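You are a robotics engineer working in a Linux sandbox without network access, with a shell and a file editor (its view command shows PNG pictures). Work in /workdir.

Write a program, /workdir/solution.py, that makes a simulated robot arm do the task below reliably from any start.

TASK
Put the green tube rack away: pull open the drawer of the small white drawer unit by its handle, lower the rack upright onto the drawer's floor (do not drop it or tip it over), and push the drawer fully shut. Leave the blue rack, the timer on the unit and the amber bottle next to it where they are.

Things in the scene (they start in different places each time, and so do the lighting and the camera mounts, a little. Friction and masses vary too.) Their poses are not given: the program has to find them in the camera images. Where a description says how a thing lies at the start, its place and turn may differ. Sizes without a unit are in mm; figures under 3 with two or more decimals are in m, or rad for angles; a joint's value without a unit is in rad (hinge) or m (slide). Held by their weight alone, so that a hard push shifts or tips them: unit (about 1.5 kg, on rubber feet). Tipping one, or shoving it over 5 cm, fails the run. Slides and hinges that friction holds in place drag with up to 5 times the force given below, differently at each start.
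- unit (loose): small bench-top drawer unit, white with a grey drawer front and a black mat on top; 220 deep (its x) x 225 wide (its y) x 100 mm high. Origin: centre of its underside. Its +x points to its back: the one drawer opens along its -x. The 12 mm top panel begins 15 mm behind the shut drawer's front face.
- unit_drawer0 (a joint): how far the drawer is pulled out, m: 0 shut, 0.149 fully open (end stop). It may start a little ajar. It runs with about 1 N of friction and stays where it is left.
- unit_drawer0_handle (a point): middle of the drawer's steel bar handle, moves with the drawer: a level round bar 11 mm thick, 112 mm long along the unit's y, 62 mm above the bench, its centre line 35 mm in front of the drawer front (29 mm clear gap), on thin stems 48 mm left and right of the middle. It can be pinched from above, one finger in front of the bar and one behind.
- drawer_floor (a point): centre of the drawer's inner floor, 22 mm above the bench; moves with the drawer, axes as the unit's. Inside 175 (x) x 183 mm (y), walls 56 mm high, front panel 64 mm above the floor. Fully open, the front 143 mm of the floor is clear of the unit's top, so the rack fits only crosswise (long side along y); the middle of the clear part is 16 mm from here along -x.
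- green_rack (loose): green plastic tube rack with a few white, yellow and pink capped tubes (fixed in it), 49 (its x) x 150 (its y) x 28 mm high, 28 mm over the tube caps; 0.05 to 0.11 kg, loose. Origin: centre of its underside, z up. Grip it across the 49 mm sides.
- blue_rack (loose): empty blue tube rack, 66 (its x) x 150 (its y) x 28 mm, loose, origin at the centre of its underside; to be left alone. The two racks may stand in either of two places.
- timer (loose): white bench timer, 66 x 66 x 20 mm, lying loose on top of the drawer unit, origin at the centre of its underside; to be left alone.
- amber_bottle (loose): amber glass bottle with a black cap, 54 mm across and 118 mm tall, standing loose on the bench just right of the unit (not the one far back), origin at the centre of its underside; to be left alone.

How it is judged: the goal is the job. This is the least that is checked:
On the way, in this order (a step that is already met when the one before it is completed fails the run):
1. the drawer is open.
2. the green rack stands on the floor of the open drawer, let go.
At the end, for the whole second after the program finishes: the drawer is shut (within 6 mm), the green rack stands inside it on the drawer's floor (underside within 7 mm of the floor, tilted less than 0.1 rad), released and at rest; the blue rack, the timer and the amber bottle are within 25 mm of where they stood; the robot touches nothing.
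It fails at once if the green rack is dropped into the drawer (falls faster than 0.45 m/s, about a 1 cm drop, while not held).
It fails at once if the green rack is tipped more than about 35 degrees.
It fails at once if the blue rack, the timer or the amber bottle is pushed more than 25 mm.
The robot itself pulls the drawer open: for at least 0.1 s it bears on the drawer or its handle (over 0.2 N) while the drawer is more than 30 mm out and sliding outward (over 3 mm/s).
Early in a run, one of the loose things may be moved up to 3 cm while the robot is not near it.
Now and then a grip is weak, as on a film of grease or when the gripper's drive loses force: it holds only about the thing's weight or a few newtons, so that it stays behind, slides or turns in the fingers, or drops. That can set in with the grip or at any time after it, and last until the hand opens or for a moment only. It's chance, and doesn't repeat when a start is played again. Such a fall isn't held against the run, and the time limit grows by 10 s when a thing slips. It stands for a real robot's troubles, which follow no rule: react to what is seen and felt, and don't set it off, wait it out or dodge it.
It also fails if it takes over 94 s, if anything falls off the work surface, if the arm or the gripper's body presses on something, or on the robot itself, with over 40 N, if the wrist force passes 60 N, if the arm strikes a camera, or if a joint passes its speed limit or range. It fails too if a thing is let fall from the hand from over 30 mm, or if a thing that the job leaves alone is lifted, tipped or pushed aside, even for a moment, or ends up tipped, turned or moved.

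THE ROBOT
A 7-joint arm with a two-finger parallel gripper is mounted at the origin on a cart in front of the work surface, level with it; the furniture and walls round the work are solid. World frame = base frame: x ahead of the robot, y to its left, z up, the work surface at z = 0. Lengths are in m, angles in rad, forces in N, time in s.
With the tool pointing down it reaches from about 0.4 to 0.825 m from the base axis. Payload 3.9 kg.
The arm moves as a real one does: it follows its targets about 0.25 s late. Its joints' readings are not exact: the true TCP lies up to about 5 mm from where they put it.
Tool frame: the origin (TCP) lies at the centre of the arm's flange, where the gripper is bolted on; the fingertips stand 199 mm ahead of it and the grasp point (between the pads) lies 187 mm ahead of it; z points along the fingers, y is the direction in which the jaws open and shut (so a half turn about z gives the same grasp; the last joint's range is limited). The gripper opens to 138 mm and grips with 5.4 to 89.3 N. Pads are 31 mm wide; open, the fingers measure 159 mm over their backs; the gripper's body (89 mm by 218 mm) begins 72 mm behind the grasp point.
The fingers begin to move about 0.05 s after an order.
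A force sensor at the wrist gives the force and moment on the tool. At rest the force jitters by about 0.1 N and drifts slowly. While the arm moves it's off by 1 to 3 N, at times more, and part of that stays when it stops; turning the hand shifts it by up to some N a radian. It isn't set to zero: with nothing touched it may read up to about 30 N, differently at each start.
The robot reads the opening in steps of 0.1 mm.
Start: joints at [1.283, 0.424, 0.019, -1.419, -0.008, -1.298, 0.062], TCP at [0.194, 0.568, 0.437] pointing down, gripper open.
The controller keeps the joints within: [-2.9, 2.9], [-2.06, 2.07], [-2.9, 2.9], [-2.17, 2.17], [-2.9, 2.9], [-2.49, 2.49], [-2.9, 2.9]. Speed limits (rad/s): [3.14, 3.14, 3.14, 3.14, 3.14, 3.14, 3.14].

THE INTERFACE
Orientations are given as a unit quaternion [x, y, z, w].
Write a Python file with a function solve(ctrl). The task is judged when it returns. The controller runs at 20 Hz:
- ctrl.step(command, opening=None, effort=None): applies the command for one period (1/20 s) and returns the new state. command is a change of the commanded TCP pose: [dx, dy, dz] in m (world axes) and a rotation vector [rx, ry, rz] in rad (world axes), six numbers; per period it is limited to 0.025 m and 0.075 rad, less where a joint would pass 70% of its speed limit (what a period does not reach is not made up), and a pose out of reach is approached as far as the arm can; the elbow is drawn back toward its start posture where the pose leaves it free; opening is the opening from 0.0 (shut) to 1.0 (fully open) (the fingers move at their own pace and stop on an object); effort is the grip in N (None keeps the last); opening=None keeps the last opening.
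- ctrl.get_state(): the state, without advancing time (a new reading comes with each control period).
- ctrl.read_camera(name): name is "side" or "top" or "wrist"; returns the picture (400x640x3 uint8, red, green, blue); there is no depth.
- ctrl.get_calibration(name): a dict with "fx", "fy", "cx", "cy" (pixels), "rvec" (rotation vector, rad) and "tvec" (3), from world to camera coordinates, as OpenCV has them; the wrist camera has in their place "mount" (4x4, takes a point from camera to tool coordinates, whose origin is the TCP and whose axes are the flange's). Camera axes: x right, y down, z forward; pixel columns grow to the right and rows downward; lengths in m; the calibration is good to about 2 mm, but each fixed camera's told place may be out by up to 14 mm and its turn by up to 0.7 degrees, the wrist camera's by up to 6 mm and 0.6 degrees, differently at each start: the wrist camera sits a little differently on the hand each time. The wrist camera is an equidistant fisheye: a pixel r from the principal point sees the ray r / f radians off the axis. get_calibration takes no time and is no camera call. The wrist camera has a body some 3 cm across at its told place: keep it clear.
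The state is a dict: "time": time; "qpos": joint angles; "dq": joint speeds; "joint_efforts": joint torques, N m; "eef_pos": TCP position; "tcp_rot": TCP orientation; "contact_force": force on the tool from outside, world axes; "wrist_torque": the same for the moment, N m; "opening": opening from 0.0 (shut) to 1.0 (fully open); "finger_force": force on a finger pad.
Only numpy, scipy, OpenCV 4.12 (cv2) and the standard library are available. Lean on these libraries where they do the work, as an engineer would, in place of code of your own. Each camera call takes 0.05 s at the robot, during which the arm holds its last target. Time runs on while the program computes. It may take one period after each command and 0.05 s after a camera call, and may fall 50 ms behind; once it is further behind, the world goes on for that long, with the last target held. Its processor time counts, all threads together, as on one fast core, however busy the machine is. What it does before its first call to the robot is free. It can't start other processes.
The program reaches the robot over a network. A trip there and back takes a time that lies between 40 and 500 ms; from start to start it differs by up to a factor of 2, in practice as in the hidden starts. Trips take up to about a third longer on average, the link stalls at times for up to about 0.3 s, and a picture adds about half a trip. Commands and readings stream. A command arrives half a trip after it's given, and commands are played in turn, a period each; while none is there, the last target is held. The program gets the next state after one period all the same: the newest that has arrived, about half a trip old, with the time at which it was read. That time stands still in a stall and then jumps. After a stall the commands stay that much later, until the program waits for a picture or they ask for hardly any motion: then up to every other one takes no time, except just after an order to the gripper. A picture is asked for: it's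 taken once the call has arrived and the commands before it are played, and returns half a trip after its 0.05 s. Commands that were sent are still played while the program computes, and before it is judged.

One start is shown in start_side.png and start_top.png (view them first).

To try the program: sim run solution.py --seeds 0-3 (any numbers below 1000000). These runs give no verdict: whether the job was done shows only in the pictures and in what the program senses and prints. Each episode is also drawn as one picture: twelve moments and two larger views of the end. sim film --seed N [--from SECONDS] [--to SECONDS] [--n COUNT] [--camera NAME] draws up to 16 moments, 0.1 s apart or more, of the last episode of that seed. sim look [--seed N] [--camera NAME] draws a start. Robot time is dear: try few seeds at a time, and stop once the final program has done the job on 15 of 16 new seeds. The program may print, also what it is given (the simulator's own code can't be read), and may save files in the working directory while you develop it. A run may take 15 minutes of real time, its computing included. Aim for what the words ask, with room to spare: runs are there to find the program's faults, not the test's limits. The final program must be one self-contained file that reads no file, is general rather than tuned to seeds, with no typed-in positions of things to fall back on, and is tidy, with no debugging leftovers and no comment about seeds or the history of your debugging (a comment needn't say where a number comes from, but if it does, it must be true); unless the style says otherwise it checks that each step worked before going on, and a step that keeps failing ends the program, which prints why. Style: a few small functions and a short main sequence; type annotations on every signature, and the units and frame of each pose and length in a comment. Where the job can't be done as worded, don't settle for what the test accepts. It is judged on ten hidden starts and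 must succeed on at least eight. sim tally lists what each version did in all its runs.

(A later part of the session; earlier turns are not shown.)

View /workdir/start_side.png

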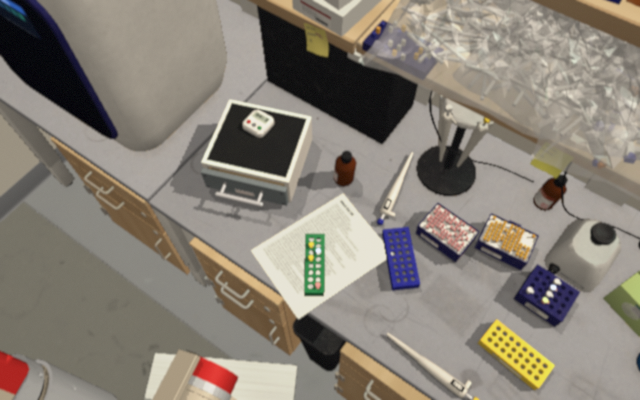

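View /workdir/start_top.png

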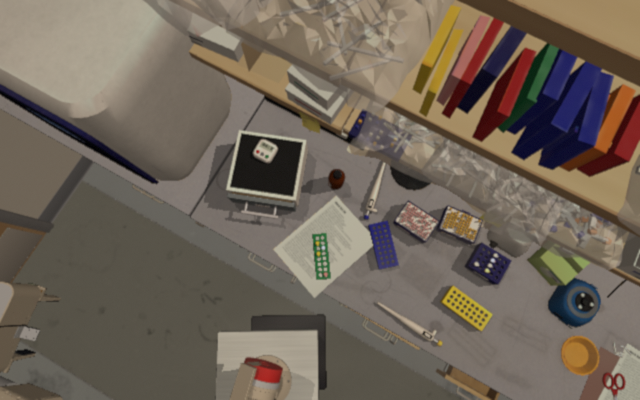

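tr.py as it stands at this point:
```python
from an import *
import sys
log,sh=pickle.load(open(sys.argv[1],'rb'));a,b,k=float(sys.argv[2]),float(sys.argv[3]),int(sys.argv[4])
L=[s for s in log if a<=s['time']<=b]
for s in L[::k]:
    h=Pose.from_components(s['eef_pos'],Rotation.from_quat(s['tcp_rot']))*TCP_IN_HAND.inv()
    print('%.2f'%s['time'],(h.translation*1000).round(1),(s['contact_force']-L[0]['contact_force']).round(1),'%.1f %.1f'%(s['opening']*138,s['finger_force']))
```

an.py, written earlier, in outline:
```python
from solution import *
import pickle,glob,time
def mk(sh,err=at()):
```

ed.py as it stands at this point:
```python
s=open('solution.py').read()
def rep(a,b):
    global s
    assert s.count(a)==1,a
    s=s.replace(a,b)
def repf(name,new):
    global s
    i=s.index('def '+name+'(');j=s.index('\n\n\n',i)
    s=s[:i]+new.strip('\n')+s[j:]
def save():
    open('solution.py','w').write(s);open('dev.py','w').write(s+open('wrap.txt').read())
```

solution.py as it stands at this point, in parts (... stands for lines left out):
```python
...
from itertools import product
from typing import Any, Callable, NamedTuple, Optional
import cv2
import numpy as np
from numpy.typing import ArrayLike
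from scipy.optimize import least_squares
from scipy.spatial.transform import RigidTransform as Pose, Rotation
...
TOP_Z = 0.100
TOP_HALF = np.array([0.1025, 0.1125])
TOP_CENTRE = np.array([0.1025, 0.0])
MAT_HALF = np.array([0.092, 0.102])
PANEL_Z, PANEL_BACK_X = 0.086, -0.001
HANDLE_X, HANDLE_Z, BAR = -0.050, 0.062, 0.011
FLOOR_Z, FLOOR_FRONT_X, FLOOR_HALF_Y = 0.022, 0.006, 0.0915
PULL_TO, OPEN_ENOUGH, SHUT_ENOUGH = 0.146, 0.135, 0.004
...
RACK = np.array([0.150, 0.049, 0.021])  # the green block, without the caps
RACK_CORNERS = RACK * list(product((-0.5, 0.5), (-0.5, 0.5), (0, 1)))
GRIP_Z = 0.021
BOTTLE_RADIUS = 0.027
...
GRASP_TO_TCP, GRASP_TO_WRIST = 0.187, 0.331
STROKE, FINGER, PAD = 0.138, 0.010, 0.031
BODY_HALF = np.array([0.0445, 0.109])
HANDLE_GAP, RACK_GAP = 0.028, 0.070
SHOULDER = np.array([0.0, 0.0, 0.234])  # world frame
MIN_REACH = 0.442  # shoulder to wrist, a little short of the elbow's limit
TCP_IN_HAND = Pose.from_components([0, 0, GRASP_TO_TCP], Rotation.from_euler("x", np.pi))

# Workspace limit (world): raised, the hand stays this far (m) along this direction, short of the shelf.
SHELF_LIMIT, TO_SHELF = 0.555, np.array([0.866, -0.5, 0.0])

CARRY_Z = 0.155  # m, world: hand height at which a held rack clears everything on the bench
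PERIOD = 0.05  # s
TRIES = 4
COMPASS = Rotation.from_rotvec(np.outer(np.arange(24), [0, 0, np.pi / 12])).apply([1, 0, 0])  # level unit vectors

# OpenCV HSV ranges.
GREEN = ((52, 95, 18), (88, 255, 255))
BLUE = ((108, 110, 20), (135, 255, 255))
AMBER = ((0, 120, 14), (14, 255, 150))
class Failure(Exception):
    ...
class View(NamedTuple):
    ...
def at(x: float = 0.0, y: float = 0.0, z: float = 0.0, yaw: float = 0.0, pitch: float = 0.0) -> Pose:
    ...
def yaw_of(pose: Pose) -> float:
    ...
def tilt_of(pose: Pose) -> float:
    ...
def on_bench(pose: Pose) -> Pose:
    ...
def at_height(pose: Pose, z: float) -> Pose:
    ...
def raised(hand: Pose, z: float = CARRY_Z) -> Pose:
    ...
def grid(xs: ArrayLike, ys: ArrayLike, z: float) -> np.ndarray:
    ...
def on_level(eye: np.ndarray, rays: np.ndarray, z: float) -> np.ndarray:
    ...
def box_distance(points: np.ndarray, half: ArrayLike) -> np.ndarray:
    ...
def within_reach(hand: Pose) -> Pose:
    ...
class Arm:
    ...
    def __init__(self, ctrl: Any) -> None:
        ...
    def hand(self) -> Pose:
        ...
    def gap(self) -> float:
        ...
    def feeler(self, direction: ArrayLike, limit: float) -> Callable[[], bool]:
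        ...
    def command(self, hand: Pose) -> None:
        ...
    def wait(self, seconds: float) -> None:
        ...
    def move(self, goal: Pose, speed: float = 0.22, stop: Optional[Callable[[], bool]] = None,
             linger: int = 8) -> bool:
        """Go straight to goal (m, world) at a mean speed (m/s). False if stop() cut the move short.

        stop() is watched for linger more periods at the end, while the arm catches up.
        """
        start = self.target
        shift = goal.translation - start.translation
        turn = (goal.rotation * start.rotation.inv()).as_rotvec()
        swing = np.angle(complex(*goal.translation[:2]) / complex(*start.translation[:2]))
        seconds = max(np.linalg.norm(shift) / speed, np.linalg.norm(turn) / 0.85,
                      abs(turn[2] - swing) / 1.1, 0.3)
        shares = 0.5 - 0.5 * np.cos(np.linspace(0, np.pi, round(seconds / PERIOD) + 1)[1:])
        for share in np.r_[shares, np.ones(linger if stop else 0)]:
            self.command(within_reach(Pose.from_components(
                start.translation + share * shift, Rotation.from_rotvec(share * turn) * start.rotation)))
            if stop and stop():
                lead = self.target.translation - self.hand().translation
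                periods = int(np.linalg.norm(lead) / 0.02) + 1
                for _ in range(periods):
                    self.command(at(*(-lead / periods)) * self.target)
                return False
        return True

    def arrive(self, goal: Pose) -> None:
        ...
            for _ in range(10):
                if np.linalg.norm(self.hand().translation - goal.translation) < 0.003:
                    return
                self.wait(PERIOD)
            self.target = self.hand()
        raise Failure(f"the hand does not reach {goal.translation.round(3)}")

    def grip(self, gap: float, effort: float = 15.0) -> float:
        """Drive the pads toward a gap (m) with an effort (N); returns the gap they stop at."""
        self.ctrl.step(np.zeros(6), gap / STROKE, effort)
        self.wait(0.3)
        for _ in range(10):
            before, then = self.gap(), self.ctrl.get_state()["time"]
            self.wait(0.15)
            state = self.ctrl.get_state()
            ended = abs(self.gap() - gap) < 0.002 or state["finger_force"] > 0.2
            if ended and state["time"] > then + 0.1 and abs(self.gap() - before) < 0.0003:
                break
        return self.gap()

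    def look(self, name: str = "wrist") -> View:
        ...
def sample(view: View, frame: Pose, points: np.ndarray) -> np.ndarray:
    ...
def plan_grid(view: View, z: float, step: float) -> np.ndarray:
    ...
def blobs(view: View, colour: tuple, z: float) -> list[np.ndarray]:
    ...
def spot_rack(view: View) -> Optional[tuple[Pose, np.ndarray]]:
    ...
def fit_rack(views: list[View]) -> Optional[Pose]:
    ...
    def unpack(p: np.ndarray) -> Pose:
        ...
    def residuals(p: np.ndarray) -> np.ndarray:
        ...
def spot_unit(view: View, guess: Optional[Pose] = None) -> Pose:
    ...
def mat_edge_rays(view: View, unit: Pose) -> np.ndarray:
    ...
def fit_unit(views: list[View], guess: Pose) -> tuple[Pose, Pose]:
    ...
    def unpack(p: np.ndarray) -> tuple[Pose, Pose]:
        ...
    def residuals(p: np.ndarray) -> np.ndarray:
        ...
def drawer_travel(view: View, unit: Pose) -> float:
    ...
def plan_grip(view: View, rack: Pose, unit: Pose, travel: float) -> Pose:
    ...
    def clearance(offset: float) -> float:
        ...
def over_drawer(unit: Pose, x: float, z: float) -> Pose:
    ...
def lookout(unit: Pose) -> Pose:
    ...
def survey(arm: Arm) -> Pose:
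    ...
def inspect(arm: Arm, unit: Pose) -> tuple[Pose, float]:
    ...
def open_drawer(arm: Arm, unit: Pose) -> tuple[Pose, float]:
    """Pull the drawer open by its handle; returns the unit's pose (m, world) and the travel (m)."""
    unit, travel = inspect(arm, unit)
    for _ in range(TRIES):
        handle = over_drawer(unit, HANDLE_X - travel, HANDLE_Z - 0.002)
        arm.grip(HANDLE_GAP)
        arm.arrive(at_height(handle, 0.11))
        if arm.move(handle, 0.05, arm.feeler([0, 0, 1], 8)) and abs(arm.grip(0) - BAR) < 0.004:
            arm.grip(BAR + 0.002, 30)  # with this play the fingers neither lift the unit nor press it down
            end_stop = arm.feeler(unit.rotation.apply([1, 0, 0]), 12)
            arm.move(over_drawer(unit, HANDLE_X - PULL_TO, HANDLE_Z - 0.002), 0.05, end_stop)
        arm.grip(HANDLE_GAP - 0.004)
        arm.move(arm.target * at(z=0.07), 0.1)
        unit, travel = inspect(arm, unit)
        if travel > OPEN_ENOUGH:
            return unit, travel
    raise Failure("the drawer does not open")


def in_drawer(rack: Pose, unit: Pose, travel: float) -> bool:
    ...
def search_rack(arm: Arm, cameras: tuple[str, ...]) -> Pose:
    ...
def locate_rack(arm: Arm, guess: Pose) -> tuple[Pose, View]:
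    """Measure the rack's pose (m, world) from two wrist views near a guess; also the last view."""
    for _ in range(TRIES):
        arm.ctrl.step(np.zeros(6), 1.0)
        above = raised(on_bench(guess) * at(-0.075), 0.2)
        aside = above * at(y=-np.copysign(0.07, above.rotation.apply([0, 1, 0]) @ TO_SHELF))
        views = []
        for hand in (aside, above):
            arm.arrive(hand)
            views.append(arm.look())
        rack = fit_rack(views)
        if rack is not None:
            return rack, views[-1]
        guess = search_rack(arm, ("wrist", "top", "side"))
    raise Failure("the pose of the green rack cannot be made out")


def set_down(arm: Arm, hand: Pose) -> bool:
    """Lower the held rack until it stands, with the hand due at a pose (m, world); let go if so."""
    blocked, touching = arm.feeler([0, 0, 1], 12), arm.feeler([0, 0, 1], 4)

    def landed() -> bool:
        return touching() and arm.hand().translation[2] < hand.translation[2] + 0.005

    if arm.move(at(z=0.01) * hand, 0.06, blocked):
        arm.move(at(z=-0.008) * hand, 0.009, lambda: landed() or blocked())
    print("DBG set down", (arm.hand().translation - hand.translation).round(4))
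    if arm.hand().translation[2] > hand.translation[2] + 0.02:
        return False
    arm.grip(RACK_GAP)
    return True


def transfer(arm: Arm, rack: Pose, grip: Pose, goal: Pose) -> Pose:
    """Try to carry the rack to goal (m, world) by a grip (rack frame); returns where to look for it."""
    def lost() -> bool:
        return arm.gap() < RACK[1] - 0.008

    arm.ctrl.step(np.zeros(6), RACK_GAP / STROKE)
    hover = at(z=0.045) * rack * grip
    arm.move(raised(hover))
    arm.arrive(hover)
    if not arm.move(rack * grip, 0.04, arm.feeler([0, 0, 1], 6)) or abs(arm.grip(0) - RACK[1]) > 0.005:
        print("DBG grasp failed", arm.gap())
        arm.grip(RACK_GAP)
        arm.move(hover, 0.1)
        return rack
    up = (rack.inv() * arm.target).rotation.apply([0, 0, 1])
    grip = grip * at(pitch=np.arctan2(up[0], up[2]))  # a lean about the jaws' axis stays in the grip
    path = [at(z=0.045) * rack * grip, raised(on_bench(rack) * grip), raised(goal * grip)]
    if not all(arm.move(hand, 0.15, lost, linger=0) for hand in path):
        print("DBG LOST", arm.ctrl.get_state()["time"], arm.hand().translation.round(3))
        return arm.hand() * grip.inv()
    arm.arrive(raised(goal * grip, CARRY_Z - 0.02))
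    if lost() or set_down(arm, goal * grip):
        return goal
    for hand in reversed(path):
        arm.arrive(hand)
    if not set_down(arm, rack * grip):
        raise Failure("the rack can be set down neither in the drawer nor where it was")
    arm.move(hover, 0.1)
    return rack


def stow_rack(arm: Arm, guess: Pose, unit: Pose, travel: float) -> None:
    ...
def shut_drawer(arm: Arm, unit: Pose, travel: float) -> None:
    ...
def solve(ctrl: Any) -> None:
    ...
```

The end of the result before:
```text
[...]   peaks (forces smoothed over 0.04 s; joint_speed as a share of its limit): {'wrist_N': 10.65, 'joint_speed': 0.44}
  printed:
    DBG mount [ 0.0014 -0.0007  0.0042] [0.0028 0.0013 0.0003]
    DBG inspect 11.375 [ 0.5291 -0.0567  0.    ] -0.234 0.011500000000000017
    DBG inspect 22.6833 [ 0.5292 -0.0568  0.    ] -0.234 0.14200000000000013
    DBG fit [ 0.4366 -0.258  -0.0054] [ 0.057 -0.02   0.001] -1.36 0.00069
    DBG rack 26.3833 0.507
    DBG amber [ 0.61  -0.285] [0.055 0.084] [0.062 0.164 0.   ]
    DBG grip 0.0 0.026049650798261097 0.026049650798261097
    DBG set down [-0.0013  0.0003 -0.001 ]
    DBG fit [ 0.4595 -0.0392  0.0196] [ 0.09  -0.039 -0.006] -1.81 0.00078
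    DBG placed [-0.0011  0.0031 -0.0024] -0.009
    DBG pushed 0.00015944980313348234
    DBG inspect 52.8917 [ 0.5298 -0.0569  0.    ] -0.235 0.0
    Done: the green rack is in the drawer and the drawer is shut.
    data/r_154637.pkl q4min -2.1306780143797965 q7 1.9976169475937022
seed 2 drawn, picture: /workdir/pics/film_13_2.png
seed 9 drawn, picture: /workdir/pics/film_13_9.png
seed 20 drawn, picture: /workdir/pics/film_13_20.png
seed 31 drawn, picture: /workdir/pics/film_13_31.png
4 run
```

```bash
cd /workdir; python3 tr.py data/r_211102.pkl 28.6 31.2 3; python3 tr.py data/r_173068.pkl 28.6 31.2 3; sim film --seed 2 --from 28 --to 33 --n 6 --camera wrist
cat > cmp.py <<'E'
from an import *
import sys
T=[]
for fn in sys.argv[1:]:
    sh=pickle.load(open(fn,'rb'))[1];a,b=[cv2.resize(s[1][110:310,200:420],None,fx=1.45,fy=1.45,interpolation=2) for s in (sh[0],sh[-1])]
    T.append(np.hstack([a,b,cv2.convertScaleAbs(cv2.absdiff(a,b),alpha=3)]))
if len(T)%2:T.append(T[0]*0)
cv2.imwrite('m.png',np.vstack([np.hstack(T[i:i+2]) for i in range(0,len(T),2)])[...,::-1])
E
python3 cmp.py data/r_{173068,211102,153777,154637}.pkl; ls -t pics | head -1
```

View /workdir/m.png

```text
28.62 [ 505.  -150.5   48.5] [0. 0. 0.] 70.0 0.0
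28.77 [ 505.1 -150.1   39.5] [-0.4  0.7  0.7] 70.0 0.0
28.93 [ 505.2 -149.8   31.2] [-0.9 -0.5 -0.5] 70.0 0.0
29.06 [ 505.2 -149.6   25.5] [-0.1  0.4  0.2] 70.0 0.0
29.22 [ 505.2 -149.6   21.9] [-0.2  0.3  0.2] 70.0 0.0
29.38 [ 505.3 -149.6   20.8] [0.1 0.5 0.6] 70.0 0.0
29.52 [ 505.3 -149.6   20.5] [-0.3  0.4  0.5] 66.9 0.0
29.67 [ 505.2 -149.6   20.4] [-0.1  0.3  0.9] 47.9 15.0
29.82 [ 505.2 -149.6   20.4] [0.1 0.3 1.6] 47.9 15.0
29.98 [ 505.2 -149.6   20.4] [0.3 0.3 2.2] 47.9 15.0
30.12 [ 504.7 -149.5   20.4] [1.1 0.2 0.9] 47.9 15.0
30.27 [ 495.3 -147.6   30.8] [-1.9  1.9 -1.3] 47.9 15.0
30.43 [ 503.2 -149.7   53.2] [ 2.1 -1.7 -0.8] 47.9 15.0
30.57 [ 503.1 -148.9   72.5] [-0.2 -0.1 -1.4] 47.9 15.0
30.72 [ 503.4 -148.8   97.8] [-0.   0.7 -1.2] 47.9 15.0
30.88 [ 504.1 -149.   128. ] [0.  0.1 0.6] 47.9 15.0
31.02 [ 504.2 -149.1  145.1] [ 0.1  0.8 -0. ] 47.9 15.0
31.17 [ 503.6 -147.6  150.9] [-0.7  0.5 -0.5] 47.9 15.0
28.62 [ 608.3 -173.8   44.1] [0. 0. 0.] 70.0 0.0
28.77 [ 607.6 -173.6   34.9] [-0.6  0.2  0.5] 70.0 0.0
28.92 [ 607.2 -173.5   27.4] [-0.8  0.6 -0.1] 70.0 0.0
29.07 [ 607.1 -173.4   22.7] [-0.3 -0.4  0. ] 70.0 0.0
29.23 [ 607.1 -173.5   21. ] [-0.7 -0.7  0.7] 70.0 0.0
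29.36 [ 607.1 -173.4   20.6] [-0.7 -0.2  0.5] 70.0 0.0
29.52 [ 607.  -173.4   20.3] [-0.7  0.1  1.7] 48.0 16.3
29.68 [ 607.  -173.4   20.3] [-1.  -0.1  2. ] 47.9 15.0
29.82 [ 607.  -173.4   20.1] [-1.1 -0.   1.9] 47.9 15.0
29.98 [ 607.  -173.4   20. ] [-1.2 -0.3  1.9] 47.9 15.0
30.12 [ 607.  -173.4   19.8] [-1.1 -0.2  1.8] 47.9 15.0
30.27 [ 601.4 -171.9   22.8] [-1.2 -0.2 -2.7] 47.9 15.0
30.42 [ 601.9 -172.5   44.1] [-0.2 -0.4 -0.3] 47.9 15.0
30.57 [ 603.2 -172.3   63.2] [-0.7 -0.7 -2. ] 47.9 15.0
30.63 [ 601.3 -171.7   70.9] [-1.5 -0.4 -1.8] 47.9 15.0
30.63 [ 601.3 -171.7   70.9] [-1.5 -0.4 -1.8] 47.9 15.0
31.01 [ 575.1 -148.4  134.5] [-0.8 -0.8  0.9] 47.9 15.0
31.18 [ 563.4 -144.6  148.7] [-1.4 -0.6 -0.3] 47.9 15.0
picture: /workdir/pics/part_1_2.png
part_1_2.png
```

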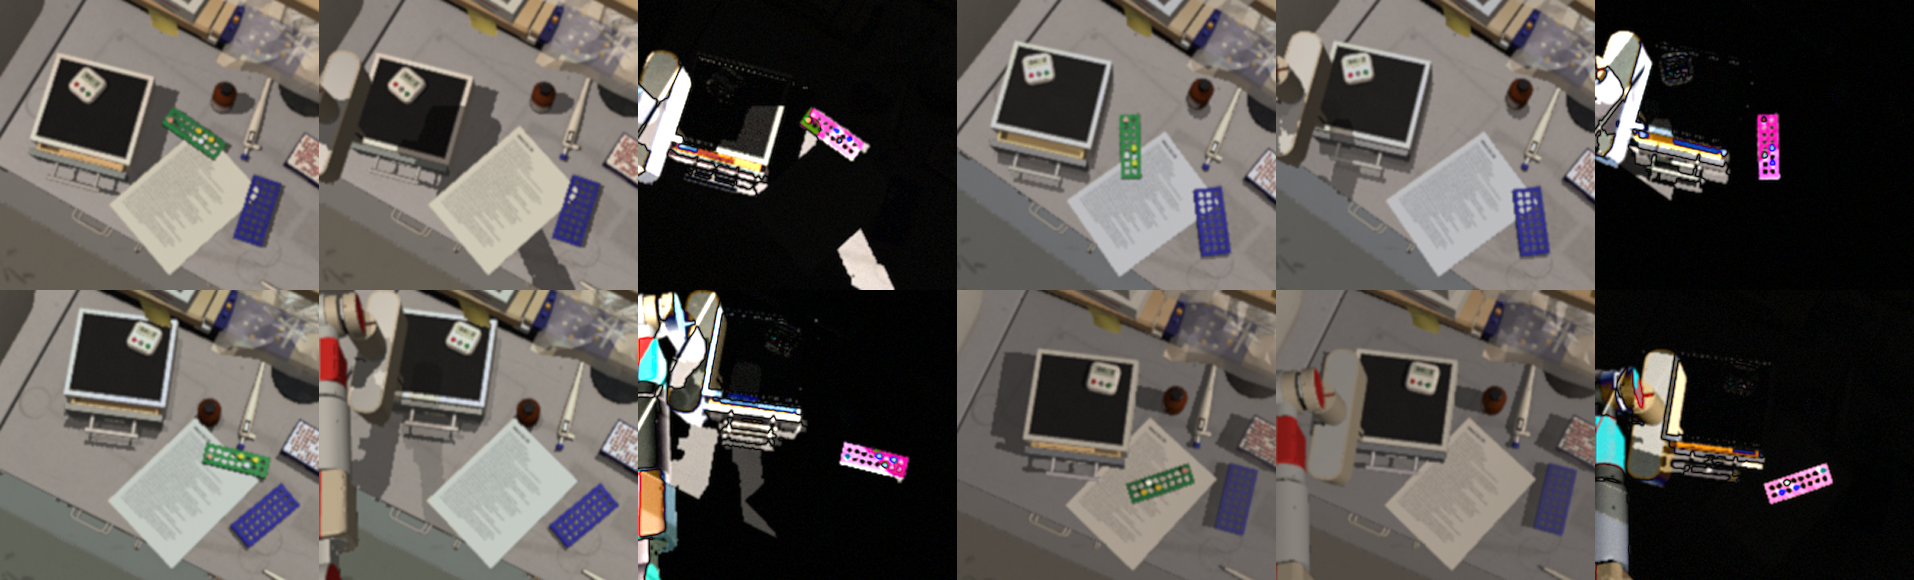

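```bash
cd /workdir; python3 - <<'E'
from ed import *
rep('''        seconds = max(np.linalg.norm(shift) / speed, np.linalg.norm(turn) / 0.85,
                      abs(turn[2] - swing) / 1.1, 0.3)''','''        length = np.linalg.norm(shift)
        seconds = max(length / speed, np.sqrt(length / 0.13), 0.1,  # a brisk start would make the hand swerve
                      np.linalg.norm(turn) / 0.85, abs(turn[2] - swing) / 1.1)''')
rep('def set_down(','''def pick(arm: Arm, hand: Pose) -> bool:
    """Come down to a hand pose (m, world) and grip the rack; back off if that does not work."""
    arm.order_gap(RACK_GAP)
    arm.move(raised(hand))
    arm.arrive(HOVER * hand)
    if not arm.move(hand, 0.03, arm.feeler([0, 0, 1], 5)):
        print("DBG touch", arm.hand().translation - hand.translation)
        arm.move(at(z=0.002) * arm.target)
    if arm.hand().translation[2] < hand.translation[2] + 0.01 and abs(arm.grip(0) - RACK[1]) < 0.005:
        return True
    print("DBG grasp failed", arm.gap())
    arm.grip(RACK_GAP)
    arm.move(HOVER * hand, 0.05)
    return False


def set_down(''')
rep('''    arm.grip(RACK_GAP)
    return True''','''    arm.grip(RACK_GAP)
    arm.move(HOVER * hand, 0.06)
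    return True''')
repf('transfer','''
def transfer(arm: Arm, rack: Pose, grip: Pose, goal: Pose) -> Pose:
    """Try to carry the rack to goal (m, world) by a grip (rack frame); returns where to look for it."""
    def lost() -> bool:
        return arm.gap() < RACK[1] - 0.008

    if not pick(arm, rack * grip):
        return rack
    up = (rack.inv() * arm.target).rotation.apply([0, 0, 1])
    grip = grip * at(pitch=np.arctan2(up[0], up[2]))  # a lean about the jaws' axis stays in the grip
    path = [HOVER * rack * grip, raised(on_bench(rack) * grip), raised(goal * grip)]
    if not all(arm.move(hand, speed, lost, linger=0) for hand, speed in zip(path, (0.04, 0.15, 0.18))):
        print("DBG LOST", arm.ctrl.get_state()["time"], arm.hand().translation.round(3))
        return arm.hand() * grip.inv()
    arm.arrive(raised(goal * grip, CARRY_Z - 0.02))
    if lost() or set_down(arm, goal * grip):
        return goal
    for hand in reversed(path):
        arm.arrive(hand)
    if not set_down(arm, rack * grip):
        raise Failure("the rack can be set down neither in the drawer nor where it was")
    return rack
''')
rep('''    def grip(self, gap: float, effort: float = 15.0) -> float:
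        """Drive the pads toward a gap (m) with an effort (N); returns the gap they stop at."""
        self.ctrl.step(np.zeros(6), gap / STROKE, effort)
''','''    def order_gap(self, gap: float, effort: float = GRIP_FORCE) -> None:
        """Set the pads going toward a gap (m) with an effort (N)."""
        self.ctrl.step(np.zeros(6), gap / STROKE, effort)

    def grip(self, gap: float, effort: float = GRIP_FORCE) -> float:
        """Drive the pads toward a gap (m) with an effort (N); returns the gap they stop at."""
        self.order_gap(gap, effort)
''')
rep('arm.ctrl.step(np.zeros(6), 1.0)','arm.order_gap(STROKE)')
rep('        arm.grip(HANDLE_GAP)\n','        arm.order_gap(HANDLE_GAP)\n')
rep('    arm.grip(0)\n    for','    arm.order_gap(0)\n    for')
rep('PERIOD = 0.05','HOVER = Pose.from_translation([0, 0, 0.045])  # m, world: the straight part of a descent or lift\nGRIP_FORCE = 15.0\nPERIOD = 0.05')
save()
E
sim run dev.py --seeds 100-107 > o1.txt; grep -v -e amber -e drawn -e mount o1.txt
```

```text
seed 100: ran (58.02 s, 1.93 s of it while the program computed)
  peaks (forces smoothed over 0.04 s; joint_speed as a share of its limit): {'wrist_N': 11.19, 'joint_speed': 0.52}
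  printed:
    DBG inspect 10.9333 [0.5906 0.0368 0.    ] -0.292 0.02700000000000003
    DBG inspect 21.6833 [0.5902 0.0363 0.    ] -0.292 0.14250000000000013
    DBG fit [ 0.5657 -0.1388 -0.0029] [ 0.246 -0.079 -0.015] -0.74 0.00115
    DBG rack 26.0167 0.559
    DBG grip 0.06 -0.019013829818919043 -0.040803561616664714
    DBG set down [-0.001   0.0001 -0.0009]
    DBG fit [0.5169 0.0582 0.021 ] [0.095 0.027 0.001] -1.81 0.00074
    DBG placed [ 0.0001 -0.0012 -0.001 ] 0.06
    DBG pushed 0.001051879708341863
    DBG inspect 56.475 [0.5907 0.036  0.    ] -0.292 0.0
    Done: the green rack is in the drawer and the drawer is shut.
    data/r_176853.pkl q4min -2.132569565882373 q7 2.228525897408818
seed 101: ran (69.93 s, 2.09 s of it while the program computed)
  peaks (forces smoothed over 0.04 s; joint_speed as a share of its limit): {'wrist_N': 12.96, 'joint_speed': 0.49}
  printed:
    DBG inspect 11.525 [ 0.6144 -0.0227  0.    ] -0.17 0.010500000000000016
    DBG inspect 22.7333 [ 0.6144 -0.0223  0.    ] -0.171 0.14350000000000013
    DBG fit [ 0.5238 -0.1841 -0.0023] [-0.064  0.016  0.006] -0.14 0.00064
    DBG rack 27.4333 0.546
    DBG grip 0.0 0.019668780857682297 0.019668780857682297
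    DBG LOST 33.3 [ 0.522 -0.184  0.05 ]
    DBG fit [ 0.5223 -0.1843 -0.0017] [ 0.005 -0.02   0.008] -0.13 0.00053
    DBG placed [ 0.1753  0.0125 -0.0237] 1.618
    DBG rack 37.9417 0.544
    DBG grip 0.0 0.021703290837798858 0.021703290837798858
    DBG set down [-0.0005  0.0001 -0.0003]
    DBG fit [ 0.5433 -0.0103  0.0225] [ 0.08  -0.009  0.004] -1.74 0.00073
    DBG placed [0.0002 0.0036 0.0005] 0.002
    DBG pushed -0.00046987842254797574
    DBG inspect 68.325 [ 0.6144 -0.0241  0.    ] -0.173 0.0
    Done: the green rack is in the drawer and the drawer is shut.
    data/r_175074.pkl q4min -2.1304012910706196 q7 1.951200028962139
seed 102: ran (69.55 s, 2.02 s of it while the program computed)
  peaks (forces smoothed over 0.04 s; joint_speed as a share of its limit): {'wrist_N': 10.96, 'joint_speed': 0.42}
  printed:
    DBG inspect 11.1583 [ 0.5675 -0.0822  0.    ] -0.233 0.003500000000000011
    DBG inspect 22.65 [ 0.5678 -0.0823  0.    ] -0.233 0.14100000000000013
    DBG fit [ 0.3298 -0.4247 -0.0006] [ 0.054 -0.018 -0.004] -1.6 0.00054
    DBG rack 27.2917 0.498
    DBG grip 0.0 0.0785342695609452 0.0785342695609452
    DBG LOST 33.1917 [ 0.329 -0.424  0.046]
    DBG fit [ 0.329  -0.4226  0.0007] [ 0.044  0.024 -0.001] -1.6 0.00053
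    DBG placed [ 0.3863 -0.0793 -0.0213] 0.199
    DBG rack 37.7667 0.496
    DBG grip 0.0 0.07910302158308236 0.07910302158308236
    DBG set down [-0.0006  0.0002 -0.0004]
    DBG fit [ 0.4974 -0.0656  0.0222] [ 0.082  0.015 -0.004] -1.8 0.0006
    DBG placed [0.0001 0.0022 0.0002] -0.001
    DBG pushed -0.0006925227705684156
    DBG inspect 67.9917 [ 0.5692 -0.0832  0.    ] -0.234 0.0
    Done: the green rack is in the drawer and the drawer is shut.
    data/r_149281.pkl q4min -2.129882533521068 q7 1.9217320291641213
seed 103: ran (86.81 s, 2.73 s of it while the program computed)
  peaks (forces smoothed over 0.04 s; joint_speed as a share of its limit): {'wrist_N': 14.33, 'joint_speed': 0.42}
  printed:
    DBG inspect 11.0583 [ 0.5454 -0.0097  0.    ] -0.126 0.0
    DBG inspect 22.2833 [ 0.527  -0.0081  0.    ] -0.126 0.12400000000000011
    DBG inspect 31.275 [ 0.5267 -0.0083  0.    ] -0.126 0.14050000000000012
    DBG fit [ 0.4257 -0.4017 -0.0057] [ 0.14  -0.084 -0.014] -2.19 0.00085
    DBG rack 35.6083 0.57
    DBG grip 0.0 0.1111236484099233 0.1111236484099233
    DBG set down [-0.0003 -0.     -0.0013]
    DBG fit [0.4572 0.003  0.02  ] [ 0.093 -0.007 -0.004] -1.69 0.00062
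    DBG placed [-0.0025  0.0038 -0.002 ] 0.004
    DBG pushed 0.0033637380557601237
    DBG inspect 67.2833 [ 0.5477 -0.0132  0.    ] -0.118 0.017000000000000022
    DBG pushed 0.0031196585087062134
    DBG inspect 76.4167 [ 0.56   -0.0143  0.    ] -0.117 0.008000000000000014
    DBG pushed -0.00036172284923879916
    DBG inspect 85.2 [ 0.5597 -0.0151  0.    ] -0.117 0.0
    Done: the green rack is in the drawer and the drawer is shut.
    data/r_183556.pkl q4min -2.131823963745794 q7 1.982476652332946
seed 104: ran (58.27 s, 1.94 s of it while the program computed)
  peaks (forces smoothed over 0.04 s; joint_speed as a share of its limit): {'wrist_N': 12.57, 'joint_speed': 0.42}
  printed:
    DBG inspect 11.0333 [ 0.5913 -0.0376  0.    ] -0.202 0.013000000000000018
    DBG inspect 22.2583 [ 0.5906 -0.0381  0.    ] -0.201 0.14200000000000013
    DBG fit [ 0.3641 -0.2166 -0.0037] [ 0.094 -0.002 -0.009] -1.87 0.00073
    DBG rack 26.5667 0.424
    DBG grip 0.0 0.06661199011953806 0.06661199011953806
    DBG set down [-0.0007  0.0002 -0.0006]
    DBG fit [ 0.5201 -0.0235  0.0204] [ 0.096 -0.019  0.001] -1.77 0.00063
    DBG placed [-0.0002  0.003  -0.0016] -0.0
    DBG pushed 0.0006449877504558499
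    DBG inspect 56.7083 [ 0.591  -0.0373  0.    ] -0.202 0.0
    Done: the green rack is in the drawer and the drawer is shut.
    data/r_225054.pkl q4min -2.131103204248939 q7 1.9696182149199601
seed 105: ran (31.1 s, 1.43 s of it while the program computed)
  peaks (forces smoothed over 0.04 s; joint_speed as a share of its limit): {'wrist_N': 20.04, 'joint_speed': 0.41}
  printed:
    DBG inspect 11.125 [0.6362 0.0205 0.    ] -0.187 0.017000000000000022
    DBG inspect 22.6667 [0.5433 0.0396 0.    ] -0.179 0.0
    Stopped: the hand does not reach [0.494 0.049 0.11 ].
    data/r_131354.pkl q4min -2.052723237202726 q7 1.9389422203616389
seed 106: ran (39.55 s, 2.09 s of it while the program computed)
  peaks (forces smoothed over 0.04 s; joint_speed as a share of its limit): {'wrist_N': 5.7, 'joint_speed': 0.43}
  printed:
    DBG inspect 11.425 [ 0.6151 -0.0367  0.    ] -0.204 0.006000000000000013
    DBG inspect 22.8083 [ 0.6152 -0.0365  0.    ] -0.204 0.14250000000000013
    DBG fit [ 0.4183 -0.1467 -0.0326] [ 0.066 -0.736 -0.024] -1.46 0.00469
    DBG fit [ 0.4182 -0.1522  0.0047] [0.05  0.889 0.055] -1.46 0.00507
    DBG fit [ 0.4195 -0.1519 -0.0084] [0.041 0.891 0.069] -1.46 0.00466
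    DBG fit [ 0.418  -0.1556 -0.0056] [0.071 0.956 0.1  ] -1.46 0.00349
    Stopped: the pose of the green rack cannot be made out.
    data/r_218286.pkl q4min -2.109730810897778 q7 1.862729001322799
seed 107: ran (39.5 s, 1.77 s of it while the program computed)
  peaks (forces smoothed over 0.04 s; joint_speed as a share of its limit): {'wrist_N': 6.96, 'joint_speed': 0.44}
  printed:
    DBG inspect 11.5333 [ 0.5456 -0.1046  0.    ] -0.14 0.02600000000000003
    DBG inspect 22.275 [ 0.5392 -0.1035  0.    ] -0.139 0.13600000000000012
    DBG fit [ 0.3441 -0.1824 -0.0217] [-0.037 -0.464  0.052] -1.69 0.00485
    DBG fit [ 0.3404 -0.1743  0.0041] [-0.831 -0.198 -0.065] -1.69 0.00158
    DBG fit [ 0.3475 -0.1769 -0.0122] [ 0.045 -0.174  0.043] -1.69 0.00247
    DBG fit [ 0.3478 -0.1763 -0.0114] [ 0.034 -0.168  0.042] -1.69 0.0025
    Stopped: the pose of the green rack cannot be made out.
    data/r_231062.pkl q4min -2.12747000043203 q7 1.6698416229034199
8 run
```

```bash
cd /workdir; for f in 131354 183556 231062; do python3 tr.py data/r_$f.pkl 14 20 4; echo; done;  python3 tr.py data/r_131354.pkl 22.5 27 6; echo;python3 tr.py data/r_183556.pkl 58.5 65 4; python3 - <<'E'
from an import *
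R=[]
for fn,ii in (('131354',(3,4,5)),('218286',(6,7,8)),('231062',(6,7,10)),('176853',(6,7,8))):
    sh=pickle.load(open(f'data/r_{fn}.pkl','rb'))[1];R.append(np.hstack([sh[i][1] for i in ii]))
cv2.imwrite('m.png',np.vstack(R)[...,::-1])
E
grep drawn o1.txt
```

View /workdir/m.png

```text
14.03 [569.6  33.2  83.8] [0. 0. 0.] 28.0 0.0
14.22 [569.5  32.9  70.8] [-0.2  1.3 -0.4] 28.0 0.0
14.43 [569.4  32.9  62.4] [ 0.4  0.8 -0.7] 28.0 0.0
14.62 [569.6  32.9  60.3] [-0.1  0.6 -0.3] 28.0 0.0
14.83 [569.7  32.9  59.8] [-4.9  0.8  1. ] 11.2 6.5
15.02 [569.9  32.9  59.8] [-0.4  0.7  1. ] 10.7 15.0
15.22 [569.9  32.8  59.7] [-0.1  0.9  3.6] 10.7 15.0
15.43 [570.   32.9  59.2] [0.  0.7 0.1] 11.9 0.0
15.63 [569.2  32.9  58.7] [ 0.1  0.9 -0.3] 13.0 0.0
15.83 [569.8  33.   58.5] [-0.1  0.4 -0.5] 13.0 0.0
16.02 [569.4  32.9  58.5] [-0.1  0.6 -0. ] 13.0 0.0
16.23 [569.4  33.   58.4] [-0.1  0.4  0.1] 13.0 0.0
16.41 [568.8  33.   58.3] [ 5.2  0.6 -4.1] 13.0 2.4
16.62 [562.4  32.1  58.7] [ 4.1 -0.5 -6. ] 13.0 2.3
16.83 [552.6  36.1  59.4] [ 4.8 -0.6 -4.4] 13.0 2.2
17.01 [542.9  39.3  59.9] [ 4.8  0.5 -3.8] 13.0 2.4
17.23 [527.9  41.5  59.8] [ 5.5 -0.2 -5. ] 13.0 2.3
17.43 [513.1  43.9  59.8] [ 4.8  0.2 -4.8] 13.0 2.2
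17.62 [498.   46.6  59.8] [ 4.2 -0.1 -4.5] 13.0 2.1
17.82 [483.7  49.3  60. ] [ 4.5 -0.4 -4.8] 13.0 2.2
18.02 [470.3  51.8  59.9] [ 4.5  0.1 -4.4] 13.0 2.2
18.23 [459.1  53.8  59.9] [ 4.3 -0.2 -3.8] 13.0 2.2
18.43 [450.7  55.4  59.9] [ 4.6 -0.3 -3.5] 13.0 2.3
18.62 [445.5  56.4  59.9] [ 5.2 -0.  -3.3] 13.0 2.3
18.83 [443.6  56.7  59.9] [ 5.4 -0.1 -2.9] 13.0 2.5
19.02 [441.5  57.   59.6] [ 0.3  1.4 -1. ] 17.4 0.0
19.23 [439.3  57.3  59.3] [-0.2  0.4 -0.4] 23.9 0.0
19.43 [440.7  56.8  59.3] [ 0.5  0.5 -0.4] 23.9 0.0
19.62 [441.1  56.6  59.4] [ 0.1  0.4 -0.3] 23.9 0.0
19.82 [441.1  56.3  59.9] [-0.   1.4 -1. ] 23.9 0.0
19.99 [440.5  56.6  70.8] [ 0.4  1.6 -0.9] 23.9 0.0

14.02 [494.   -3.8  64.9] [0. 0. 0.] 28.0 0.0
14.22 [494.1  -3.6  60.4] [ 0.6 -0.1  0.6] 28.0 0.0
14.42 [494.1  -3.4  59.4] [ 0.6 -0.1  1. ] 28.0 0.0
14.61 [495.9  -3.5  59.2] [ 1.  -0.7  1.6] 10.7 15.0
14.82 [495.9  -3.5  59.2] [ 0.8 -0.5  2.2] 10.7 15.0
15.01 [495.2  -3.4  58.9] [ 2.2 -0.4  1.2] 12.3 0.7
15.21 [494.8  -3.4  58.8] [ 2.3 -0.3  2.2] 13.0 0.8
15.40 [494.8  -3.4  58.8] [ 2.9 -0.3  2.8] 13.0 1.1
15.62 [494.7  -3.4  58.7] [ 3.9 -0.2  4.2] 13.0 1.7
15.80 [493.   -3.4  58. ] [6.3 0.  5. ] 13.0 2.5
16.02 [487.1  -2.8  57.7] [ 6.4 -0.5  5. ] 13.0 2.5
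16.22 [479.3  -1.8  57.7] [ 5.7 -0.6  4.8] 13.0 2.5
16.42 [469.   -0.5  57.7] [ 6.  -1.6  5.3] 13.0 2.5
16.62 [456.3   1.1  57.7] [ 6.  -1.   3.9] 13.0 2.5
16.82 [441.8   2.9  57.7] [ 6.2 -1.7  2.9] 13.0 2.6
17.02 [426.4   4.8  57.7] [ 5.1 -1.5  2.4] 13.0 2.6
17.22 [412.1   6.6  57.8] [ 6.6 -1.8  0.4] 13.0 2.7
17.42 [397.2   8.5  57.9] [ 5.6 -2.1  1.1] 13.0 2.5
17.61 [384.2  10.1  58.3] [ 6.  -1.8 -0.3] 13.0 2.6
17.82 [371.   11.5  59. ] [ 4.4 -1.  -3.5] 13.0 2.3
18.01 [361.8  12.9  59.9] [ 5.4 -0.9 -2.9] 13.0 2.5
18.15 [356.7  13.4  59.8] [ 5.5 -0.9  0.3] 13.0 2.5
18.41 [350.8  14.1  59.5] [5.8 0.3 2.9] 13.0 2.2
18.62 [349.6  14.4  59.2] [ 5.6 -1.4  3.4] 13.0 2.2
18.81 [346.1  14.9  58.9] [ 0.2 -0.3  0.7] 20.1 0.1
19.00 [346.   15.1  58.9] [0.6 0.2 1.1] 23.9 0.0
19.22 [347.   15.1  58.7] [0.6 0.  1.1] 23.9 0.0
19.41 [347.3  15.1  58.6] [1.1 0.2 1. ] 23.9 0.0
19.61 [349.   15.4  69.4] [ 0.2 -0.2  0.9] 23.9 0.0
19.81 [355.3  17.1  93.4] [ 0.5 -0.1  0.4] 23.9 0.0

14.04 [469.1 -93.7  97.5] [0. 0. 0.] 28.0 0.0
14.23 [469.  -94.2  84.7] [ 0.   0.4 -0.4] 28.0 0.0
14.44 [468.9 -93.7  70.5] [-0.4 -0.1 -0.4] 28.0 0.0
14.63 [468.9 -93.6  62.2] [ 0.1  0.6 -0.3] 28.0 0.0
14.84 [469.  -93.6  59.6] [ 0.1  1.  -0.1] 28.0 0.0
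15.04 [469.  -93.4  59. ] [-0.1  0.9  0. ] 16.9 0.0
15.24 [469.9 -93.5  58.9] [-0.3  0.4  1.1] 10.7 15.0
15.44 [469.9 -93.5  58.9] [-0.4  0.7  1.8] 10.4 30.0
15.62 [469.1 -93.5  58.4] [-0.1  0.4 -0.1] 12.9 0.0
15.83 [469.  -93.5  58.4] [0.1 0.7 0.1] 13.0 0.1
16.04 [469.  -93.5  58.4] [0.1 0.5 0.2] 13.0 0.1
16.24 [468.8 -93.6  57.8] [ 1.3 -0.   0.7] 13.0 0.8
16.43 [465.6 -93.1  57.7] [3.  0.4 2.1] 13.0 2.2
16.64 [456.5 -91.7  57.9] [ 3.7 -1.  -1.4] 13.0 2.2
16.84 [445.3 -90.1  58. ] [ 4.5 -0.9 -3.5] 13.0 2.2
17.04 [432.6 -88.2  58.8] [ 4.6 -0.1 -3. ] 13.0 2.2
17.24 [418. -86.  59.] [ 4.3  0.2 -3.6] 13.0 2.3
17.44 [404.2 -84.   59.1] [ 4.8 -1.  -3.4] 13.0 2.4
17.64 [389.4 -81.7  59.2] [ 4.1 -1.  -0.8] 13.0 2.3
17.84 [375.4 -79.6  59.5] [ 4.3 -0.7 -2.2] 13.0 2.4
18.04 [364.2 -78.2  60.3] [ 3.8 -0.3 -4.4] 13.0 2.4
18.24 [356.3 -77.5  60.1] [ 4.2 -0.6  1.6] 13.0 2.0
18.44 [351.8 -76.9  59.4] [4.3 0.3 1.3] 13.0 2.0
18.64 [350.5 -76.7  59. ] [3.8 0.1 1.2] 13.0 2.0
18.84 [346.8 -76.2  58.6] [-0.5  0.8 -0.9] 20.8 0.0
19.03 [346.8 -76.3  58.5] [0.2 0.7 0.5] 23.9 0.0
19.24 [347.7 -76.5  58.3] [ 0.1  0.1 -0.2] 23.9 0.0
19.44 [347.9 -76.5  58.3] [1.  0.4 0.1] 23.9 0.0
19.64 [350.1 -76.5  70. ] [-0.5  0.4 -0.4] 23.9 0.0
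19.84 [355.6 -77.1  94.4] [-0.2  0.3  0.4] 23.9 0.0

22.67 [636.8  81.2 239.6] [0. 0. 0.] 23.9 0.0
23.14 [636.8  81.5 239.6] [ 0.   0.2 -0. ] 27.8 0.0
23.44 [624.9  79.2 224.4] [ 0.4 -0.7  1.9] 28.0 0.0
23.74 [584.7  69.5 188.1] [-0.2 -0.7 -0. ] 28.0 0.0
24.03 [536.3  58.5 144.7] [-0.6 -0.1 -0.7] 28.0 0.0
24.34 [500.5  50.5 115.2] [ 0.1 -0.6 -0.7] 28.0 0.0
24.62 [498.1  49.8 112.7] [-0.3 -0.3 10.3] 28.0 5.2
24.94 [498.1  49.8 112.7] [-0.4 -0.  11.2] 28.0 5.7
25.23 [498.1  49.8 112.7] [-0.6 -0.1 11.1] 28.0 5.6
25.53 [498.   49.8 112.7] [-0.6 -0.1 10.8] 28.0 5.5
25.84 [498.   49.8 112.6] [ 0.9 -0.1 12.8] 28.0 6.4
26.14 [498.   49.8 112.6] [ 1.5 -0.  12.6] 28.0 6.4
26.43 [498.   49.8 112.6] [ 1.6  0.1 12.3] 28.0 6.3
26.73 [498.   49.8 112.6] [ 1.9 -0.1 11.8] 28.0 6.0

58.53 [306.3  18.8  60.3] [0. 0. 0.] 0.4 0.0
58.73 [306.5  18.9  57. ] [ 0.7 -0.1  0.1] 0.4 0.0
58.93 [306.5  19.   56.3] [ 0.4 -0.3  0.5] 0.4 0.0
59.13 [307.  19.  56.] [0.4 0.  0.7] 0.4 0.0
59.33 [308.8  18.6  55.3] [ 0.3 -0.3  0.1] 0.4 0.0
59.53 [315.2  18.4  55.1] [-3.7 -0.1 -0.1] 0.4 1.5
59.73 [323.2  17.7  55.4] [-4.2 -1.6 -0.2] 0.4 2.2
59.92 [336.4  16.1  55. ] [-5.2 -0.9 -0.1] 0.4 2.3
60.12 [350.9  14.4  54.6] [-6.1 -0.9 -1.7] 0.4 2.1
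60.33 [368.5  12.4  54.6] [-5.1 -1.2 -3.6] 0.4 2.2
60.52 [383.7  10.7  55. ] [-4.8  0.6 -3. ] 0.4 2.2
60.73 [399.7   8.8  55.1] [-4.7 -0.4 -3.8] 0.4 2.2
60.93 [414.7   7.   55. ] [-4.6  0.7 -3.3] 0.4 2.3
61.12 [428.4   5.6  55.2] [-4.2  0.4 -3.7] 0.4 2.3
61.32 [440.3   2.8  55.7] [-3.   0.6 -3.5] 0.4 2.2
61.53 [448.6   1.1  55.9] [-4.7  0.5 -4.4] 0.4 2.2
61.73 [451.7   0.5  56. ] [-4.1  0.8 -4.1] 0.4 2.2
61.92 [4.525e+02 4.000e-01 5.600e+01] [-4.6  0.7 -3.6] 0.4 2.3
62.12 [4.529e+02 4.000e-01 5.610e+01] [-4.6  0.5 -3.2] 0.4 2.4
62.33 [4.541e+02 3.000e-01 5.620e+01] [-4.2  0.5 -2.7] 0.4 2.4
62.53 [456.    0.   56.2] [-4.1  1.2 -2.4] 0.4 2.4
62.72 [ 4.581e+02 -3.000e-01  5.620e+01] [-4.3  2.2 -2.9] 0.4 2.4
62.92 [460.1  -1.1  56.2] [-5.   1.5 -2.3] 0.4 2.4
63.12 [462.2  -1.8  56.3] [-4.4  2.2 -2.5] 0.4 2.4
63.33 [463.7  -1.9  56.2] [-4.5  0.  -1.5] 0.4 2.4
63.53 [464.7  -2.   56.2] [-4.5 -0.4 -1.3] 0.4 2.4
63.71 [464.9  -2.   56.2] [-4.7 -0.4 -0.8] 0.4 2.4
63.92 [465.   -2.1  56.2] [-4.3 -0.7 -0.6] 0.4 2.4
64.13 [465.   -2.1  56.1] [-3.2 -0.4  2.2] 0.4 2.1
64.29 [4.626e+02 1.000e-01 5.600e+01] [1.  0.3 0.7] 0.4 0.0
64.53 [452.4   4.7  63.1] [ 1.   0.4 -0.3] 0.4 0.0
64.72 [446.3   2.6  73.2] [-0.2 -0.  -1. ] 0.4 0.0
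64.92 [449.6  -0.5 100.2] [0.3 0.4 0.4] 0.4 0.0
seed 100 drawn, picture: /workdir/pics/film_21_100.png
seed 101 drawn, picture: /workdir/pics/film_21_101.png
seed 102 drawn, picture: /workdir/pics/film_21_102.png
seed 103 drawn, picture: /workdir/pics/film_21_103.png
seed 104 drawn, picture: /workdir/pics/film_21_104.png
seed 105 drawn, picture: /workdir/pics/film_21_105.png
seed 106 drawn, picture: /workdir/pics/film_21_106.png
seed 107 drawn, picture: /workdir/pics/film_21_107.png
```

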